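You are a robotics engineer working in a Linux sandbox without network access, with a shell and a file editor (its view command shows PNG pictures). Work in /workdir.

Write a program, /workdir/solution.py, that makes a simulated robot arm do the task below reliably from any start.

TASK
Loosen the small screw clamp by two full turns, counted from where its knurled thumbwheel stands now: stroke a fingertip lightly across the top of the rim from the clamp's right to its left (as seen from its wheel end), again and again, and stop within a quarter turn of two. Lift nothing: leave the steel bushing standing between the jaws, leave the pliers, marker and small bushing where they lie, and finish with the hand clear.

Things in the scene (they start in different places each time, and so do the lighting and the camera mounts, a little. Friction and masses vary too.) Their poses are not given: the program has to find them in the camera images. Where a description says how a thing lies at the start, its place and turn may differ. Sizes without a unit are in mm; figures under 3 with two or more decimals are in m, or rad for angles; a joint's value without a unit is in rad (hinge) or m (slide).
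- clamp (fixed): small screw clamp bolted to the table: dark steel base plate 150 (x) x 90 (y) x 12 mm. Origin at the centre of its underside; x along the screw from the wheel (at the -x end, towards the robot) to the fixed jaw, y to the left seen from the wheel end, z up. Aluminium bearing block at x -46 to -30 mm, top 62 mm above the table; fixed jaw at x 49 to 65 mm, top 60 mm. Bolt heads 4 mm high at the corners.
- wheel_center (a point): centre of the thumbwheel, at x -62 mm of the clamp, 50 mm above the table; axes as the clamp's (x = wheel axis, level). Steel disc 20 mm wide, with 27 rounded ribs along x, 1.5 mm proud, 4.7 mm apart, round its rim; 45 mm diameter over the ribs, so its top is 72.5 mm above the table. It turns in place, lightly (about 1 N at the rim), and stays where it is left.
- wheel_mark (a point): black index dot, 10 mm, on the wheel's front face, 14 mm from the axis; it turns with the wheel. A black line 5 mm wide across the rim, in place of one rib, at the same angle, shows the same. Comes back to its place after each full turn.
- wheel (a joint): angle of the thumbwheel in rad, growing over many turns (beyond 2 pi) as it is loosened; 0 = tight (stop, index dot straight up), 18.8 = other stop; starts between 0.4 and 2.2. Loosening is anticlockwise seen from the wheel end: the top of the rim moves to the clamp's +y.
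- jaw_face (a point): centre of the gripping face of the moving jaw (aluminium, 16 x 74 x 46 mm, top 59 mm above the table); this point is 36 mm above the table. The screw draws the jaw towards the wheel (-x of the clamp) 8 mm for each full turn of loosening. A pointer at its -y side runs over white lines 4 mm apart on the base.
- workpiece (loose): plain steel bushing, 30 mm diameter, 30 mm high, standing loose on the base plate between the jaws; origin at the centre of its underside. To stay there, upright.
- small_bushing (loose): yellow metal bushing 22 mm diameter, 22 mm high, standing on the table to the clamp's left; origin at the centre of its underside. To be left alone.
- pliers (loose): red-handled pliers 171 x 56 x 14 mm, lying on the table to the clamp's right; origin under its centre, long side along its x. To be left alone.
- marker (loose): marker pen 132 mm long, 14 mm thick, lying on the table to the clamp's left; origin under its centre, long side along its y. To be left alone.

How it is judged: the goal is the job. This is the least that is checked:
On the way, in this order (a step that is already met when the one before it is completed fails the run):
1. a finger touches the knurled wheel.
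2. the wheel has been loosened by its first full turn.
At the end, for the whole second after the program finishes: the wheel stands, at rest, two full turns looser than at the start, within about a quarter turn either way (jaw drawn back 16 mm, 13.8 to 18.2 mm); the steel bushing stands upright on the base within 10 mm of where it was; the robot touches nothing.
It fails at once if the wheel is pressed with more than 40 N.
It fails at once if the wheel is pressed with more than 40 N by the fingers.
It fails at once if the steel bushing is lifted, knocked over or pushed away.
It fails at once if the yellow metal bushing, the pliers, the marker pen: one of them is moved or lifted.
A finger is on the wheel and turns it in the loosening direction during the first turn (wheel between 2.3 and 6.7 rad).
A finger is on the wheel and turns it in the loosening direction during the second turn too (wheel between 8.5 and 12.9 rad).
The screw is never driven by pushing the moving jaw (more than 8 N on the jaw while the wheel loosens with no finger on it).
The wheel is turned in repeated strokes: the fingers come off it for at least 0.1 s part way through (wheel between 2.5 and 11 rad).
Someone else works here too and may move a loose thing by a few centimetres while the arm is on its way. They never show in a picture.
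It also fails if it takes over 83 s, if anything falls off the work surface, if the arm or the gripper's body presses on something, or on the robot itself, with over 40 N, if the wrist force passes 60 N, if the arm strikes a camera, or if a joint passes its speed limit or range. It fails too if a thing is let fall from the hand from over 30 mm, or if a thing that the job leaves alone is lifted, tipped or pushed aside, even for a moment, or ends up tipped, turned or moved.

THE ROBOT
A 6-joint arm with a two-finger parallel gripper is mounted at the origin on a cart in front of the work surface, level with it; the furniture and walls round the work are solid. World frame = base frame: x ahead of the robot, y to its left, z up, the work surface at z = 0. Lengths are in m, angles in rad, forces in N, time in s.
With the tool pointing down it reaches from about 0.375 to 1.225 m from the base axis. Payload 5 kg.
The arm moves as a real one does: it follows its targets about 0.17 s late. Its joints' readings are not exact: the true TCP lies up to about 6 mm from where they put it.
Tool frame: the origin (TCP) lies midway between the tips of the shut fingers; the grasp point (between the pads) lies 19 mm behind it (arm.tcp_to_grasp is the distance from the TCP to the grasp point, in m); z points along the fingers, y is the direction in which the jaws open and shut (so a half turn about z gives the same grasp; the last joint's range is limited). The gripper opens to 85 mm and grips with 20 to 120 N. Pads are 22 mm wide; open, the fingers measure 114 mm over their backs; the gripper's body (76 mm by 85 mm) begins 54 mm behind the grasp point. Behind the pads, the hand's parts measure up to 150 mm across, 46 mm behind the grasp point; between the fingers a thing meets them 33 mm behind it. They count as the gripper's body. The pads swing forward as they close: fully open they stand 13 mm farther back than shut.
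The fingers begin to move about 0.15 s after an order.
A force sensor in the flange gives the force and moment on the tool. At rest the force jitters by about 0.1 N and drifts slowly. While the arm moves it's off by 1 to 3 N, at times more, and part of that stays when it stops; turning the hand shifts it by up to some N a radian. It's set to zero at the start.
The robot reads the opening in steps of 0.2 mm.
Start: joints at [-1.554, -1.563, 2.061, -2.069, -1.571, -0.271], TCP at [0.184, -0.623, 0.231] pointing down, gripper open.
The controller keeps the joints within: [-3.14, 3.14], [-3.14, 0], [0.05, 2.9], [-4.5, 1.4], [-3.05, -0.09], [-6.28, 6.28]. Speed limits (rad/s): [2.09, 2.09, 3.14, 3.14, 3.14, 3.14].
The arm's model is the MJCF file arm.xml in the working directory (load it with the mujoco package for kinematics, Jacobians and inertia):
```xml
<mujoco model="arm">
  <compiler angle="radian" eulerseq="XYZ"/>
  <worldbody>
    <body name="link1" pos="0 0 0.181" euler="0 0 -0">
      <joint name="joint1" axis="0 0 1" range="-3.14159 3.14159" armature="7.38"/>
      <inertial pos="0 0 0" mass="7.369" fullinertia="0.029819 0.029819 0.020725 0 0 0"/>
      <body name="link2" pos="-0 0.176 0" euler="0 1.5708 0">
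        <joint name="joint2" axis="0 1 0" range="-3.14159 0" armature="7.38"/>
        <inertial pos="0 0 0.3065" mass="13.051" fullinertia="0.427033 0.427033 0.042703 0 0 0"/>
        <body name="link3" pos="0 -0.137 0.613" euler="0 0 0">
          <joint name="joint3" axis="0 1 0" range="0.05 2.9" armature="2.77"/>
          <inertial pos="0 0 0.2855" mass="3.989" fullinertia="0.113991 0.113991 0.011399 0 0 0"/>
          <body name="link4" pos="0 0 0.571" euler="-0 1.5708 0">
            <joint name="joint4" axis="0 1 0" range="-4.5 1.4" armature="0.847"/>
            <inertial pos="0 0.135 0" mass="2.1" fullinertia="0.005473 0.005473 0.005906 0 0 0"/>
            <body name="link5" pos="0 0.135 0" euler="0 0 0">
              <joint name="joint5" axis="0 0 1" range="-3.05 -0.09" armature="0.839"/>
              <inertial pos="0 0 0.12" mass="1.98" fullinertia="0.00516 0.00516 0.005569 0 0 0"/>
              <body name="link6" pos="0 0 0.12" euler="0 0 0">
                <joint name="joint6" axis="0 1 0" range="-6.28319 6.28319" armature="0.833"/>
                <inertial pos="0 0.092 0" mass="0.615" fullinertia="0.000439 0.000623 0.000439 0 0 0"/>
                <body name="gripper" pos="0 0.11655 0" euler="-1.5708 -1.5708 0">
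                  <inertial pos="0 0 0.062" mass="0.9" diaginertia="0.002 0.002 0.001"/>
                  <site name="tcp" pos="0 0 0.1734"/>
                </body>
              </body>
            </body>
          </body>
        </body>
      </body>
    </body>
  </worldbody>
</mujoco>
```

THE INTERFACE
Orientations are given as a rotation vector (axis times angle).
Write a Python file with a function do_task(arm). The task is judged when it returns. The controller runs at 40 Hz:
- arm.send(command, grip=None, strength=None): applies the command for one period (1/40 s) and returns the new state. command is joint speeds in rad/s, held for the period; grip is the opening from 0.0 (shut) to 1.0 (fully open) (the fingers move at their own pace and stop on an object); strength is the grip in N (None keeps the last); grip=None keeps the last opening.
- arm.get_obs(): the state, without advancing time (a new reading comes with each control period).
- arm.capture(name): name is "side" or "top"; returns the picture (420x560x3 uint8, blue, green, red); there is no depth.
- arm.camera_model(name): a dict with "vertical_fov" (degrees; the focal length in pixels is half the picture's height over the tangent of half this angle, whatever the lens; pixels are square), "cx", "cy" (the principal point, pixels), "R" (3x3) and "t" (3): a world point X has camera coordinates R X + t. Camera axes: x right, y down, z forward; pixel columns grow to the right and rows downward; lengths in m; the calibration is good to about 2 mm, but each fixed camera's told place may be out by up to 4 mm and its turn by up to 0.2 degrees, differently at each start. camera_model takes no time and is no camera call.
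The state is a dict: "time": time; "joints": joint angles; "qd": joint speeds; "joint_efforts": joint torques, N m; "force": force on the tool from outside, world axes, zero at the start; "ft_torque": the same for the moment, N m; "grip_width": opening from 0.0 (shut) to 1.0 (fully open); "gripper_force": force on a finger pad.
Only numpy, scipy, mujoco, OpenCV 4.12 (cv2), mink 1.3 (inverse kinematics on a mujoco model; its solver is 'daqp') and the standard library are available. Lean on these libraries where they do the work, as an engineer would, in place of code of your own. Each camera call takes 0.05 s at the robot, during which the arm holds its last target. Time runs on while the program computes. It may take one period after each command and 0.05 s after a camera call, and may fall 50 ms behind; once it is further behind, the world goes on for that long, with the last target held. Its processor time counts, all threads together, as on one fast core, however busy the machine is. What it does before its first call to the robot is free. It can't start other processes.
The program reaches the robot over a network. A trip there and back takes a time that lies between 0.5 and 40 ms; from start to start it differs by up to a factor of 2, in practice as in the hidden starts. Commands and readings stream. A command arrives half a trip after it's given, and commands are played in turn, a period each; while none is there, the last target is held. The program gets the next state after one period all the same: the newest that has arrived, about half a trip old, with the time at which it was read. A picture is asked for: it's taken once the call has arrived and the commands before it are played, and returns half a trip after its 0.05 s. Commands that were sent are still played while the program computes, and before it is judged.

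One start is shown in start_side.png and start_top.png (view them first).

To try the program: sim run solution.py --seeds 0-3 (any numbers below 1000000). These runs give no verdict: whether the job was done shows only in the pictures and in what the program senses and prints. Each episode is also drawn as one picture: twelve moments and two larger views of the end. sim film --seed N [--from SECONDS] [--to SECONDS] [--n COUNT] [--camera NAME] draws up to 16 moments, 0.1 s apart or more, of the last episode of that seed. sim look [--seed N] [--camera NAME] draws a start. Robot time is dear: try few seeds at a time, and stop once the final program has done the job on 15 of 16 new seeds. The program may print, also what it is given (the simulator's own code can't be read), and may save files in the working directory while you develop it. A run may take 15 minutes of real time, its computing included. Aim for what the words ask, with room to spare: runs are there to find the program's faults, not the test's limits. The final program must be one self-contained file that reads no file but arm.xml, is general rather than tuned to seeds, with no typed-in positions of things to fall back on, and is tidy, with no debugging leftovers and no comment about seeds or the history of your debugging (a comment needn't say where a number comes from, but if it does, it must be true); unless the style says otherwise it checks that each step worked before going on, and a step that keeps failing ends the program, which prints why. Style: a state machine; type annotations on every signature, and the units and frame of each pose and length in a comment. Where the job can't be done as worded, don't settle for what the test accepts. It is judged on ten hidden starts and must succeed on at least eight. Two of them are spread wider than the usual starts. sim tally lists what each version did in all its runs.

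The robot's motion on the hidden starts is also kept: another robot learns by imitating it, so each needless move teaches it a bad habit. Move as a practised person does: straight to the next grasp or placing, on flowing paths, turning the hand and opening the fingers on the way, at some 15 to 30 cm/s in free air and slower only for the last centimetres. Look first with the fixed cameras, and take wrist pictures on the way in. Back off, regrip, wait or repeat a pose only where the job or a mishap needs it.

View /workdir/start_side.png

View /workdir/start_top.png

```bash
cd /workdir; ls -la; cat arm.xml; sim --help; nproc; python -V
```

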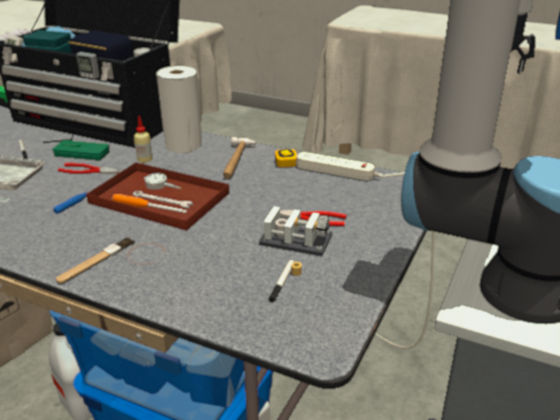

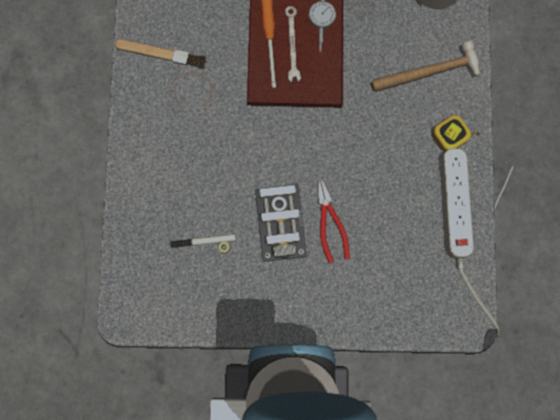

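```text
total 652
drwxr-xr-x  3 agent agent   4096 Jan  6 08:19 .
drwxr-xr-x 23 root  root    4096 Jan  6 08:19 ..
-rw-r--r--  1 agent agent   1916 Jan  1  1970 arm.xml
drwxr-xr-x  2 agent agent   4096 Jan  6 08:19 pics
-rw-r--r--  1 agent agent 310850 Jan  1  1970 start_side.png
-rw-r--r--  1 agent agent 339069 Jan  1  1970 start_top.png
<mujoco model="arm">
  <compiler angle="radian" eulerseq="XYZ"/>
  <worldbody>
    <body name="link1" pos="0 0 0.181" euler="0 0 -0">
      <joint name="joint1" axis="0 0 1" range="-3.14159 3.14159" armature="7.38"/>
      <inertial pos="0 0 0" mass="7.369" fullinertia="0.029819 0.029819 0.020725 0 0 0"/>
      <body name="link2" pos="-0 0.176 0" euler="0 1.5708 0">
        <joint name="joint2" axis="0 1 0" range="-3.14159 0" armature="7.38"/>
        <inertial pos="0 0 0.3065" mass="13.051" fullinertia="0.427033 0.427033 0.042703 0 0 0"/>
        <body name="link3" pos="0 -0.137 0.613" euler="0 0 0">
          <joint name="joint3" axis="0 1 0" range="0.05 2.9" armature="2.77"/>
          <inertial pos="0 0 0.2855" mass="3.989" fullinertia="0.113991 0.113991 0.011399 0 0 0"/>
          <body name="link4" pos="0 0 0.571" euler="-0 1.5708 0">
            <joint name="joint4" axis="0 1 0" range="-4.5 1.4" armature="0.847"/>
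            <inertial pos="0 0.135 0" mass="2.1" fullinertia="0.005473 0.005473 0.005906 0 0 0"/>
            <body name="link5" pos="0 0.135 0" euler="0 0 0">
              <joint name="joint5" axis="0 0 1" range="-3.05 -0.09" armature="0.839"/>
              <inertial pos="0 0 0.12" mass="1.98" fullinertia="0.00516 0.00516 0.005569 0 0 0"/>
              <body name="link6" pos="0 0 0.12" euler="0 0 0">
                <joint name="joint6" axis="0 1 0" range="-6.28319 6.28319" armature="0.833"/>
                <inertial pos="0 0.092 0" mass="0.615" fullinertia="0.000439 0.000623 0.000439 0 0 0"/>
                <body name="gripper" pos="0 0.11655 0" euler="-1.5708 -1.5708 0">
                  <inertial pos="0 0 0.062" mass="0.9" diaginertia="0.002 0.002 0.001"/>
                  <site name="tcp" pos="0 0 0.1734"/>
                </body>
              </body>
            </body>
          </body>
        </body>
      </body>
    </body>
  </worldbody>
</mujoco>usage: sim [-h] {run,look,film,tally} ...

positional arguments:
  {run,look,film,tally}

options:
  -h, --help            show this help message and exit
4
Python 3.13.15
```

```bash
cd /workdir; for c in run look film tally; do sim $c --help; done; ls pics
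python -c "
import cv2
t=cv2.imread('start_top.png');s=cv2.imread('start_side.png')
a=cv2.resize(t[170:280,230:340],None,fx=7,fy=7,interpolation=cv2.INTER_CUBIC)
b=cv2.resize(s[175:285,245:355],None,fx=7,fy=7,interpolation=cv2.INTER_CUBIC)
cv2.imwrite('z.png',cv2.hconcat([a,b]))"
```

View /workdir/z.png

```text
usage: sim run [-h] [--seeds SEEDS] [--film] program

positional arguments:
  program

options:
  -h, --help     show this help message and exit
  --seeds SEEDS
  --film
usage: sim look [-h] [--seed SEED] [--camera CAMERA]

options:
  -h, --help       show this help message and exit
  --seed SEED
  --camera CAMERA
usage: sim film [-h] [--seed SEED] [--from START] [--to STOP] [--n N]
                [--camera CAMERA]

options:
  -h, --help       show this help message and exit
  --seed SEED
  --from START
  --to STOP
  --n N
  --camera CAMERA
usage: sim tally [-h] [program]

positional arguments:
  program

options:
  -h, --help  show this help message and exit
```

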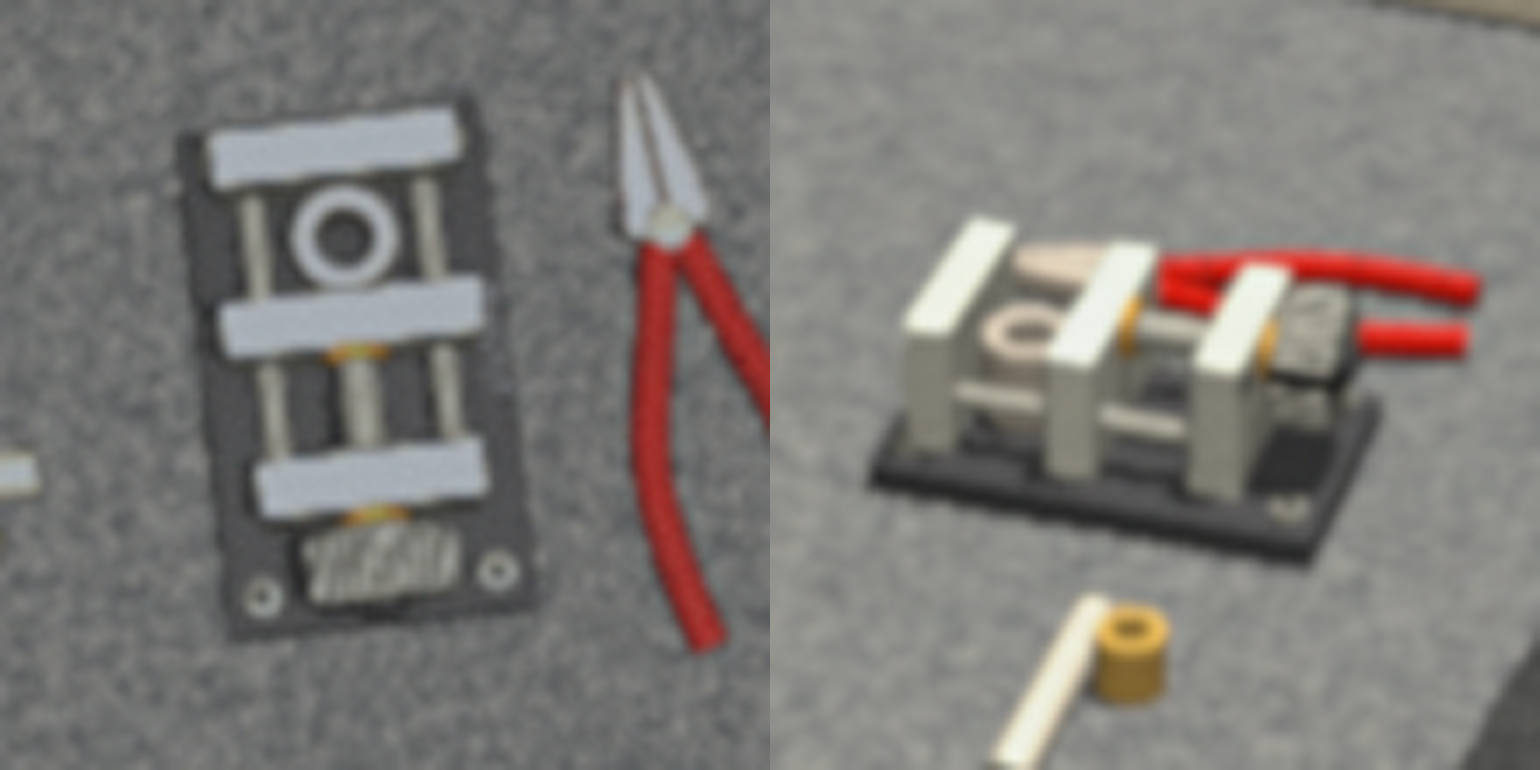

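```bash
cd /workdir; mkdir -p data; cat > grab.py <<'E'
import numpy as np, cv2, pickle, os, time
def do_task(arm):
    n=len([f for f in os.listdir('data') if f.startswith('g')])
    d={c:[arm.capture(c) for _ in range(2)] for c in('top','side')}
    d['m']={c:arm.camera_model(c) for c in('top','side')}
    d['obs']=arm.get_obs()
    name='data/g%d_%d.pkl'%(time.time()*1000,os.getpid())
    pickle.dump(d,open(name,'wb'))
    print(name,d['m'],d['obs'],arm.tcp_to_grasp, [a for a in dir(arm) if a[0]!='_'])
E
sim run grab.py --seeds 0-7; ls data pics
```

```text
seed 0: ran (1.51 s)
  peaks (forces smoothed over 0.04 s; joint_speed as a share of its limit): {'wrist_N': 0.03, 'joint_speed': 0.0}
  printed:
    data/g1799223632826_907.pkl {'top': {'vertical_fov': 34.207170028415085, 'cx': 289.15378856898946, 'cy': 210.1079751802738, 'R': array([[ 0.00405698, -0.99998935,  0.00219924],
           [-0.99022277, -0.00432399, -0.13942799],
           [ 0.13943601, -0.00161208, -0.99022977]]), 't': array([0.03952464, 0.53419977, 1.30743794])}, 'side': {'vertical_fov': 38.84297350325476, 'cx': 286.2742854186555, 'cy': 210.76831595284938, 'R': array([[-0.89799876, -0.43977348, -0.01405375],
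           [-0.20783212,  0.45210415, -0.86741435],
           [ 0.38781959, -0.77601619, -0.49738802]]), 't': array([0.46552261, 0.15989856, 1.17852189])}} {'time': 0.2083, 'joints': array([-1.55400149, -1.56329827,  2.06119815, -2.06880185, -1.57079823,
           -0.27100177]), 'qd': array([ 8.87798638e-04, -9.20657136e-06,  7.85139869e-05,  7.05924476e-04,
           -9.20160447e-05, -1.31165915e-03]), 'joint_efforts': array([ 9.98578087e-03, -4.19473917e+01, -4.15877737e+01, -4.10525757e+00,
            2.66187238e-02, -5.18936606e-02]), 'force': array([-0.0065301 , -0.00444029,  0.04875823]), 'ft_torque': array([-0.0049526 ,  0.00255383, -0.00381687]), 'gripper_force': 0.0, 'grip_width': 0.9993559718969554} 0.0187 ['Unreachable', 'camera_model', 'capture', 'get_obs', 'send', 'tcp_to_grasp']
seed 1: ran (1.51 s)
  peaks (forces smoothed over 0.04 s; joint_speed as a share of its limit): {'wrist_N': 0.03, 'joint_speed': 0.0}
  printed:
    data/g1799223632995_912.pkl {'top': {'vertical_fov': 34.207170028415085, 'cx': 289.15378856898946, 'cy': 210.1079751802738, 'R': array([[-0.01926979, -0.99979788,  0.00573281],
           [-0.99319593,  0.01848325, -0.1149792 ],
           [ 0.11485   , -0.00790942, -0.99335136]]), 't': array([0.03137828, 0.50286904, 1.31728223])}, 'side': {'vertical_fov': 38.84297350325476, 'cx': 286.2742854186555, 'cy': 210.76831595284938, 'R': array([[-0.90532109, -0.42466292, -0.00742466],
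           [-0.21310994,  0.46930253, -0.85693599],
           [ 0.36739335, -0.77421996, -0.51536937]]), 't': array([0.46305668, 0.15516954, 1.19909557])}} {'time': 0.2083, 'joints': array([-1.55400248, -1.56330525,  2.06119821, -2.06879885, -1.57080165,
           -0.27100192]), 'qd': array([ 0.0011296 ,  0.00137439, -0.00077931,  0.00053028,  0.00169096,
           -0.00060619]), 'joint_efforts': array([-1.77643841e-02, -4.19405327e+01, -4.16221234e+01, -4.10969095e+00,
           -8.41795378e-02,  4.94855322e-03]), 'force': array([-0.09645391, -0.00601917, -0.04575209]), 'ft_torque': array([-0.00211231, -0.00544941,  0.01124719]), 'gripper_force': 0.0, 'grip_width': 0.9993559718969554} 0.0187 ['Unreachable', 'camera_model', 'capture', 'get_obs', 'send', 'tcp_to_grasp']
seed 2: ran (1.51 s)
  peaks (forces smoothed over 0.04 s; joint_speed as a share of its limit): {'wrist_N': 0.03, 'joint_speed': 0.0}
  printed:
    data/g1799223633079_908.pkl {'top': {'vertical_fov': 34.207170028415085, 'cx': 289.15378856898946, 'cy': 210.1079751802738, 'R': array([[-0.02889693, -0.99956275, -0.00626651],
           [-0.99047763,  0.02947738, -0.13448106],
           [ 0.13460698,  0.00232075, -0.99089635]]), 't': array([0.04427556, 0.51664797, 1.3351965 ])}, 'side': {'vertical_fov': 38.84297350325476, 'cx': 286.2742854186555, 'cy': 210.76831595284938, 'R': array([[-0.89520869, -0.44511634, -0.02174486],
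           [-0.21053467,  0.46542037, -0.85968543],
           [ 0.39278053, -0.76501982, -0.51036078]]), 't': array([0.49640121, 0.16064839, 1.17606529])}} {'time': 0.2083, 'joints': array([-1.55399671, -1.56329302,  2.06119764, -2.06880016, -1.57079852,
           -0.27099843]), 'qd': array([ 8.14747320e-04, -1.21801740e-03, -5.85621148e-04, -7.71052894e-05,
            5.50749950e-04,  1.56870004e-03]), 'joint_efforts': array([ 8.23420011e-04, -4.19876266e+01, -4.15911170e+01, -4.14755845e+00,
            3.85145967e-04, -2.55125852e-02]), 'force': array([-0.00231437, -0.04779676, -0.01773829]), 'ft_torque': array([-0.00771409, -0.00220762, -0.00261363]), 'gripper_force': 0.0, 'grip_width': 0.9993559718969554} 0.0187 ['Unreachable', 'camera_model', 'capture', 'get_obs', 'send', 'tcp_to_grasp']
seed 3: ran (1.51 s)
  peaks (forces smoothed over 0.04 s; joint_speed as a share of its limit): {'wrist_N': 0.03, 'joint_speed': 0.0}
  printed:
    data/g1799223632906_910.pkl {'top': {'vertical_fov': 34.207170028415085, 'cx': 289.15378856898946, 'cy': 210.1079751802738, 'R': array([[-0.01250506, -0.99990768, -0.0053162 ],
           [-0.99241744,  0.01306118, -0.12221716],
           [ 0.12227531,  0.00374755, -0.99248915]]), 't': array([0.03711607, 0.51544212, 1.33497056])}, 'side': {'vertical_fov': 38.84297350325476, 'cx': 286.2742854186555, 'cy': 210.76831595284938, 'R': array([[-0.87803773, -0.47794219,  0.02491993],
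           [-0.26513111,  0.44240821, -0.85672661],
           [ 0.39844101, -0.75884533, -0.51516844]]), 't': array([0.47432453, 0.17580384, 1.1776156 ])}} {'time': 0.2083, 'joints': array([-1.55400284, -1.56329993,  2.06119769, -2.06879643, -1.57080071,
           -0.27099897]), 'qd': array([ 0.00024935,  0.00067186, -0.00061944, -0.00170931, -0.00074663,
            0.00112918]), 'joint_efforts': array([ 8.89495377e-02, -4.19589578e+01, -4.15371453e+01, -4.14870043e+00,
           -2.60526108e-03, -4.64615330e-02]), 'force': array([-0.12114601,  0.00487785,  0.13691005]), 'ft_torque': array([-0.00350969,  0.00124901, -0.00421074]), 'gripper_force': 0.0, 'grip_width': 0.9993559718969554} 0.0187 ['Unreachable', 'camera_model', 'capture', 'get_obs', 'send', 'tcp_to_grasp']
seed 4: ran (1.51 s)
  peaks (forces smoothed over 0.04 s; joint_speed as a share of its limit): {'wrist_N': 0.03, 'joint_speed': 0.0}
  printed:
    data/g1799223640666_944.pkl {'top': {'vertical_fov': 34.207170028415085, 'cx': 289.15378856898946, 'cy': 210.1079751802738, 'R': array([[-0.03139777, -0.99949624,  0.00463175],
           [-0.98947427,  0.03042735, -0.1414738 ],
           [ 0.1412616 , -0.00902496, -0.98993116]]), 't': array([0.03566794, 0.53882816, 1.30066689])}, 'side': {'vertical_fov': 38.84297350325476, 'cx': 286.2742854186555, 'cy': 210.76831595284938, 'R': array([[-0.8858083 , -0.46351912,  0.02221917],
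           [-0.24893959,  0.43423717, -0.86571771],
           [ 0.39162832, -0.77239116, -0.50003915]]), 't': array([0.4725985 , 0.19598691, 1.19135312])}} {'time': 0.2083, 'joints': array([-1.55400315, -1.56329988,  2.06120307, -2.06880181, -1.5707959 ,
           -0.27100295]), 'qd': array([-4.97030582e-04,  3.66566001e-04,  1.34308566e-03,  1.26520572e-05,
            1.61413056e-03, -8.65802253e-04]), 'joint_efforts': array([ 3.54675388e-02, -4.19600610e+01, -4.16106020e+01, -4.10738532e+00,
           -1.00003707e-02, -1.90413118e-02]), 'force': array([0.12071253, 0.1892476 , 0.03658728]), 'ft_torque': array([-0.00041137, -0.00299303,  0.00390909]), 'gripper_force': 0.0, 'grip_width': 0.9993559718969554} 0.0187 ['Unreachable', 'camera_model', 'capture', 'get_obs', 'send', 'tcp_to_grasp']
seed 5: ran (1.51 s)
  peaks (forces smoothed over 0.04 s; joint_speed as a share of its limit): {'wrist_N': 0.03, 'joint_speed': 0.0}
  printed:
    data/g1799223640561_947.pkl {'top': {'vertical_fov': 34.207170028415085, 'cx': 289.15378856898946, 'cy': 210.1079751802738, 'R': array([[-0.01838916, -0.99983013,  0.00124174],
           [-0.98903886,  0.01800868, -0.14655312],
           [ 0.14650586, -0.00392312, -0.98920202]]), 't': array([0.03576926, 0.52436667, 1.33062099])}, 'side': {'vertical_fov': 38.84297350325476, 'cx': 286.2742854186555, 'cy': 210.76831595284938, 'R': array([[-0.90292822, -0.42936773, -0.01907816],
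           [-0.20803954,  0.47547209, -0.85477824],
           [ 0.37608533, -0.76783439, -0.51864263]]), 't': array([0.48307264, 0.14123473, 1.1746344 ])}} {'time': 0.2083, 'joints': array([-1.55400253, -1.56329749,  2.06120161, -2.06879463, -1.57079826,
           -0.27099644]), 'qd': array([ 8.96287703e-04,  2.60001824e-03, -3.43107013e-04, -3.15007985e-05,
           -2.56953210e-05,  1.39306888e-03]), 'joint_efforts': array([ 7.60021459e-02, -4.19886880e+01, -4.15738824e+01, -4.17116941e+00,
            3.11282895e-02, -6.79289697e-02]), 'force': array([-0.15629169, -0.0569251 ,  0.1725429 ]), 'ft_torque': array([-2.22452898e-03, -4.73940782e-03, -3.90550520e-05]), 'gripper_force': 0.0, 'grip_width': 0.9993559718969554} 0.0187 ['Unreachable', 'camera_model', 'capture', 'get_obs', 'send', 'tcp_to_grasp']
seed 6: ran (1.51 s)
  peaks (forces smoothed over 0.04 s; joint_speed as a share of its limit): {'wrist_N': 0.03, 'joint_speed': 0.0}
  printed:
    data/g1799223640690_950.pkl {'top': {'vertical_fov': 34.207170028415085, 'cx': 289.15378856898946, 'cy': 210.1079751802738, 'R': array([[ 0.02295588, -0.9997328 , -0.0027129 ],
           [-0.99105425, -0.02239958, -0.13156645],
           [ 0.13147052,  0.00570886, -0.99130364]]), 't': array([0.00844756, 0.51350381, 1.33656409])}, 'side': {'vertical_fov': 38.84297350325476, 'cx': 286.2742854186555, 'cy': 210.76831595284938, 'R': array([[-8.88054580e-01, -4.59737999e-01,  1.87185492e-04],
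           [-2.40685487e-01,  4.64574020e-01, -8.52198027e-01],
           [ 3.91700854e-01, -7.56843414e-01, -5.23219350e-01]]), 't': array([0.47613078, 0.1589266 , 1.18252479])}} {'time': 0.2083, 'joints': array([-1.55400223, -1.56329047,  2.06120478, -2.06880298, -1.57079817,
           -0.27099896]), 'qd': array([ 0.00139137, -0.001188  , -0.00019542, -0.00033266,  0.00144248,
            0.00114887]), 'joint_efforts': array([ 5.67338232e-03, -4.20117265e+01, -4.15860768e+01, -4.08328643e+00,
            7.19491746e-02, -3.66289696e-02]), 'force': array([0.12043361, 0.08860023, 0.16049439]), 'ft_torque': array([-0.00755631, -0.00276827, -0.0020591 ]), 'gripper_force': 0.0, 'grip_width': 0.9993559718969554} 0.0187 ['Unreachable', 'camera_model', 'capture', 'get_obs', 'send', 'tcp_to_grasp']
seed 7: ran (1.51 s)
  peaks (forces smoothed over 0.04 s; joint_speed as a share of its limit): {'wrist_N': 0.03, 'joint_speed': 0.0}
  printed:
    data/g1799223641108_953.pkl {'top': {'vertical_fov': 34.207170028415085, 'cx': 289.15378856898946, 'cy': 210.1079751802738, 'R': array([[-0.01656166, -0.99953888,  0.02545089],
           [-0.99259669,  0.01337282, -0.12071858],
           [ 0.12032256, -0.02726177, -0.99236046]]), 't': array([0.01359206, 0.51188452, 1.31093393])}, 'side': {'vertical_fov': 38.84297350325476, 'cx': 286.2742854186555, 'cy': 210.76831595284938, 'R': array([[-0.88355783, -0.4679359 ,  0.01901462],
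           [-0.24752656,  0.4321428 , -0.86716965],
           [ 0.39756278, -0.77090116, -0.49764971]]), 't': array([0.46364039, 0.18361686, 1.1535209 ])}} {'time': 0.2083, 'joints': array([-1.55399888, -1.56329499,  2.06119368, -2.068805  , -1.5707973 ,
           -0.27099944]), 'qd': array([-1.24022607e-04,  1.98420383e-04, -4.94464902e-05, -6.70392437e-04,
            1.08677980e-03, -1.05204311e-03]), 'joint_efforts': array([-3.10853255e-02, -4.19743330e+01, -4.15875003e+01, -4.16060102e+00,
            9.15375834e-03,  4.36225876e-02]), 'force': array([-0.05444375, -0.081179  ,  0.0177187 ]), 'ft_torque': array([-5.09405750e-03,  5.24322416e-05, -8.62554513e-04]), 'gripper_force': 0.0, 'grip_width': 0.9993559718969554} 0.0187 ['Unreachable', 'camera_model', 'capture', 'get_obs', 'send', 'tcp_to_grasp']
8 run
data:
g1799223632826_907.pkl
g1799223632906_910.pkl
g1799223632995_912.pkl
g1799223633079_908.pkl
g1799223640561_947.pkl
g1799223640666_944.pkl
g1799223640690_950.pkl
g1799223641108_953.pkl

pics:
```

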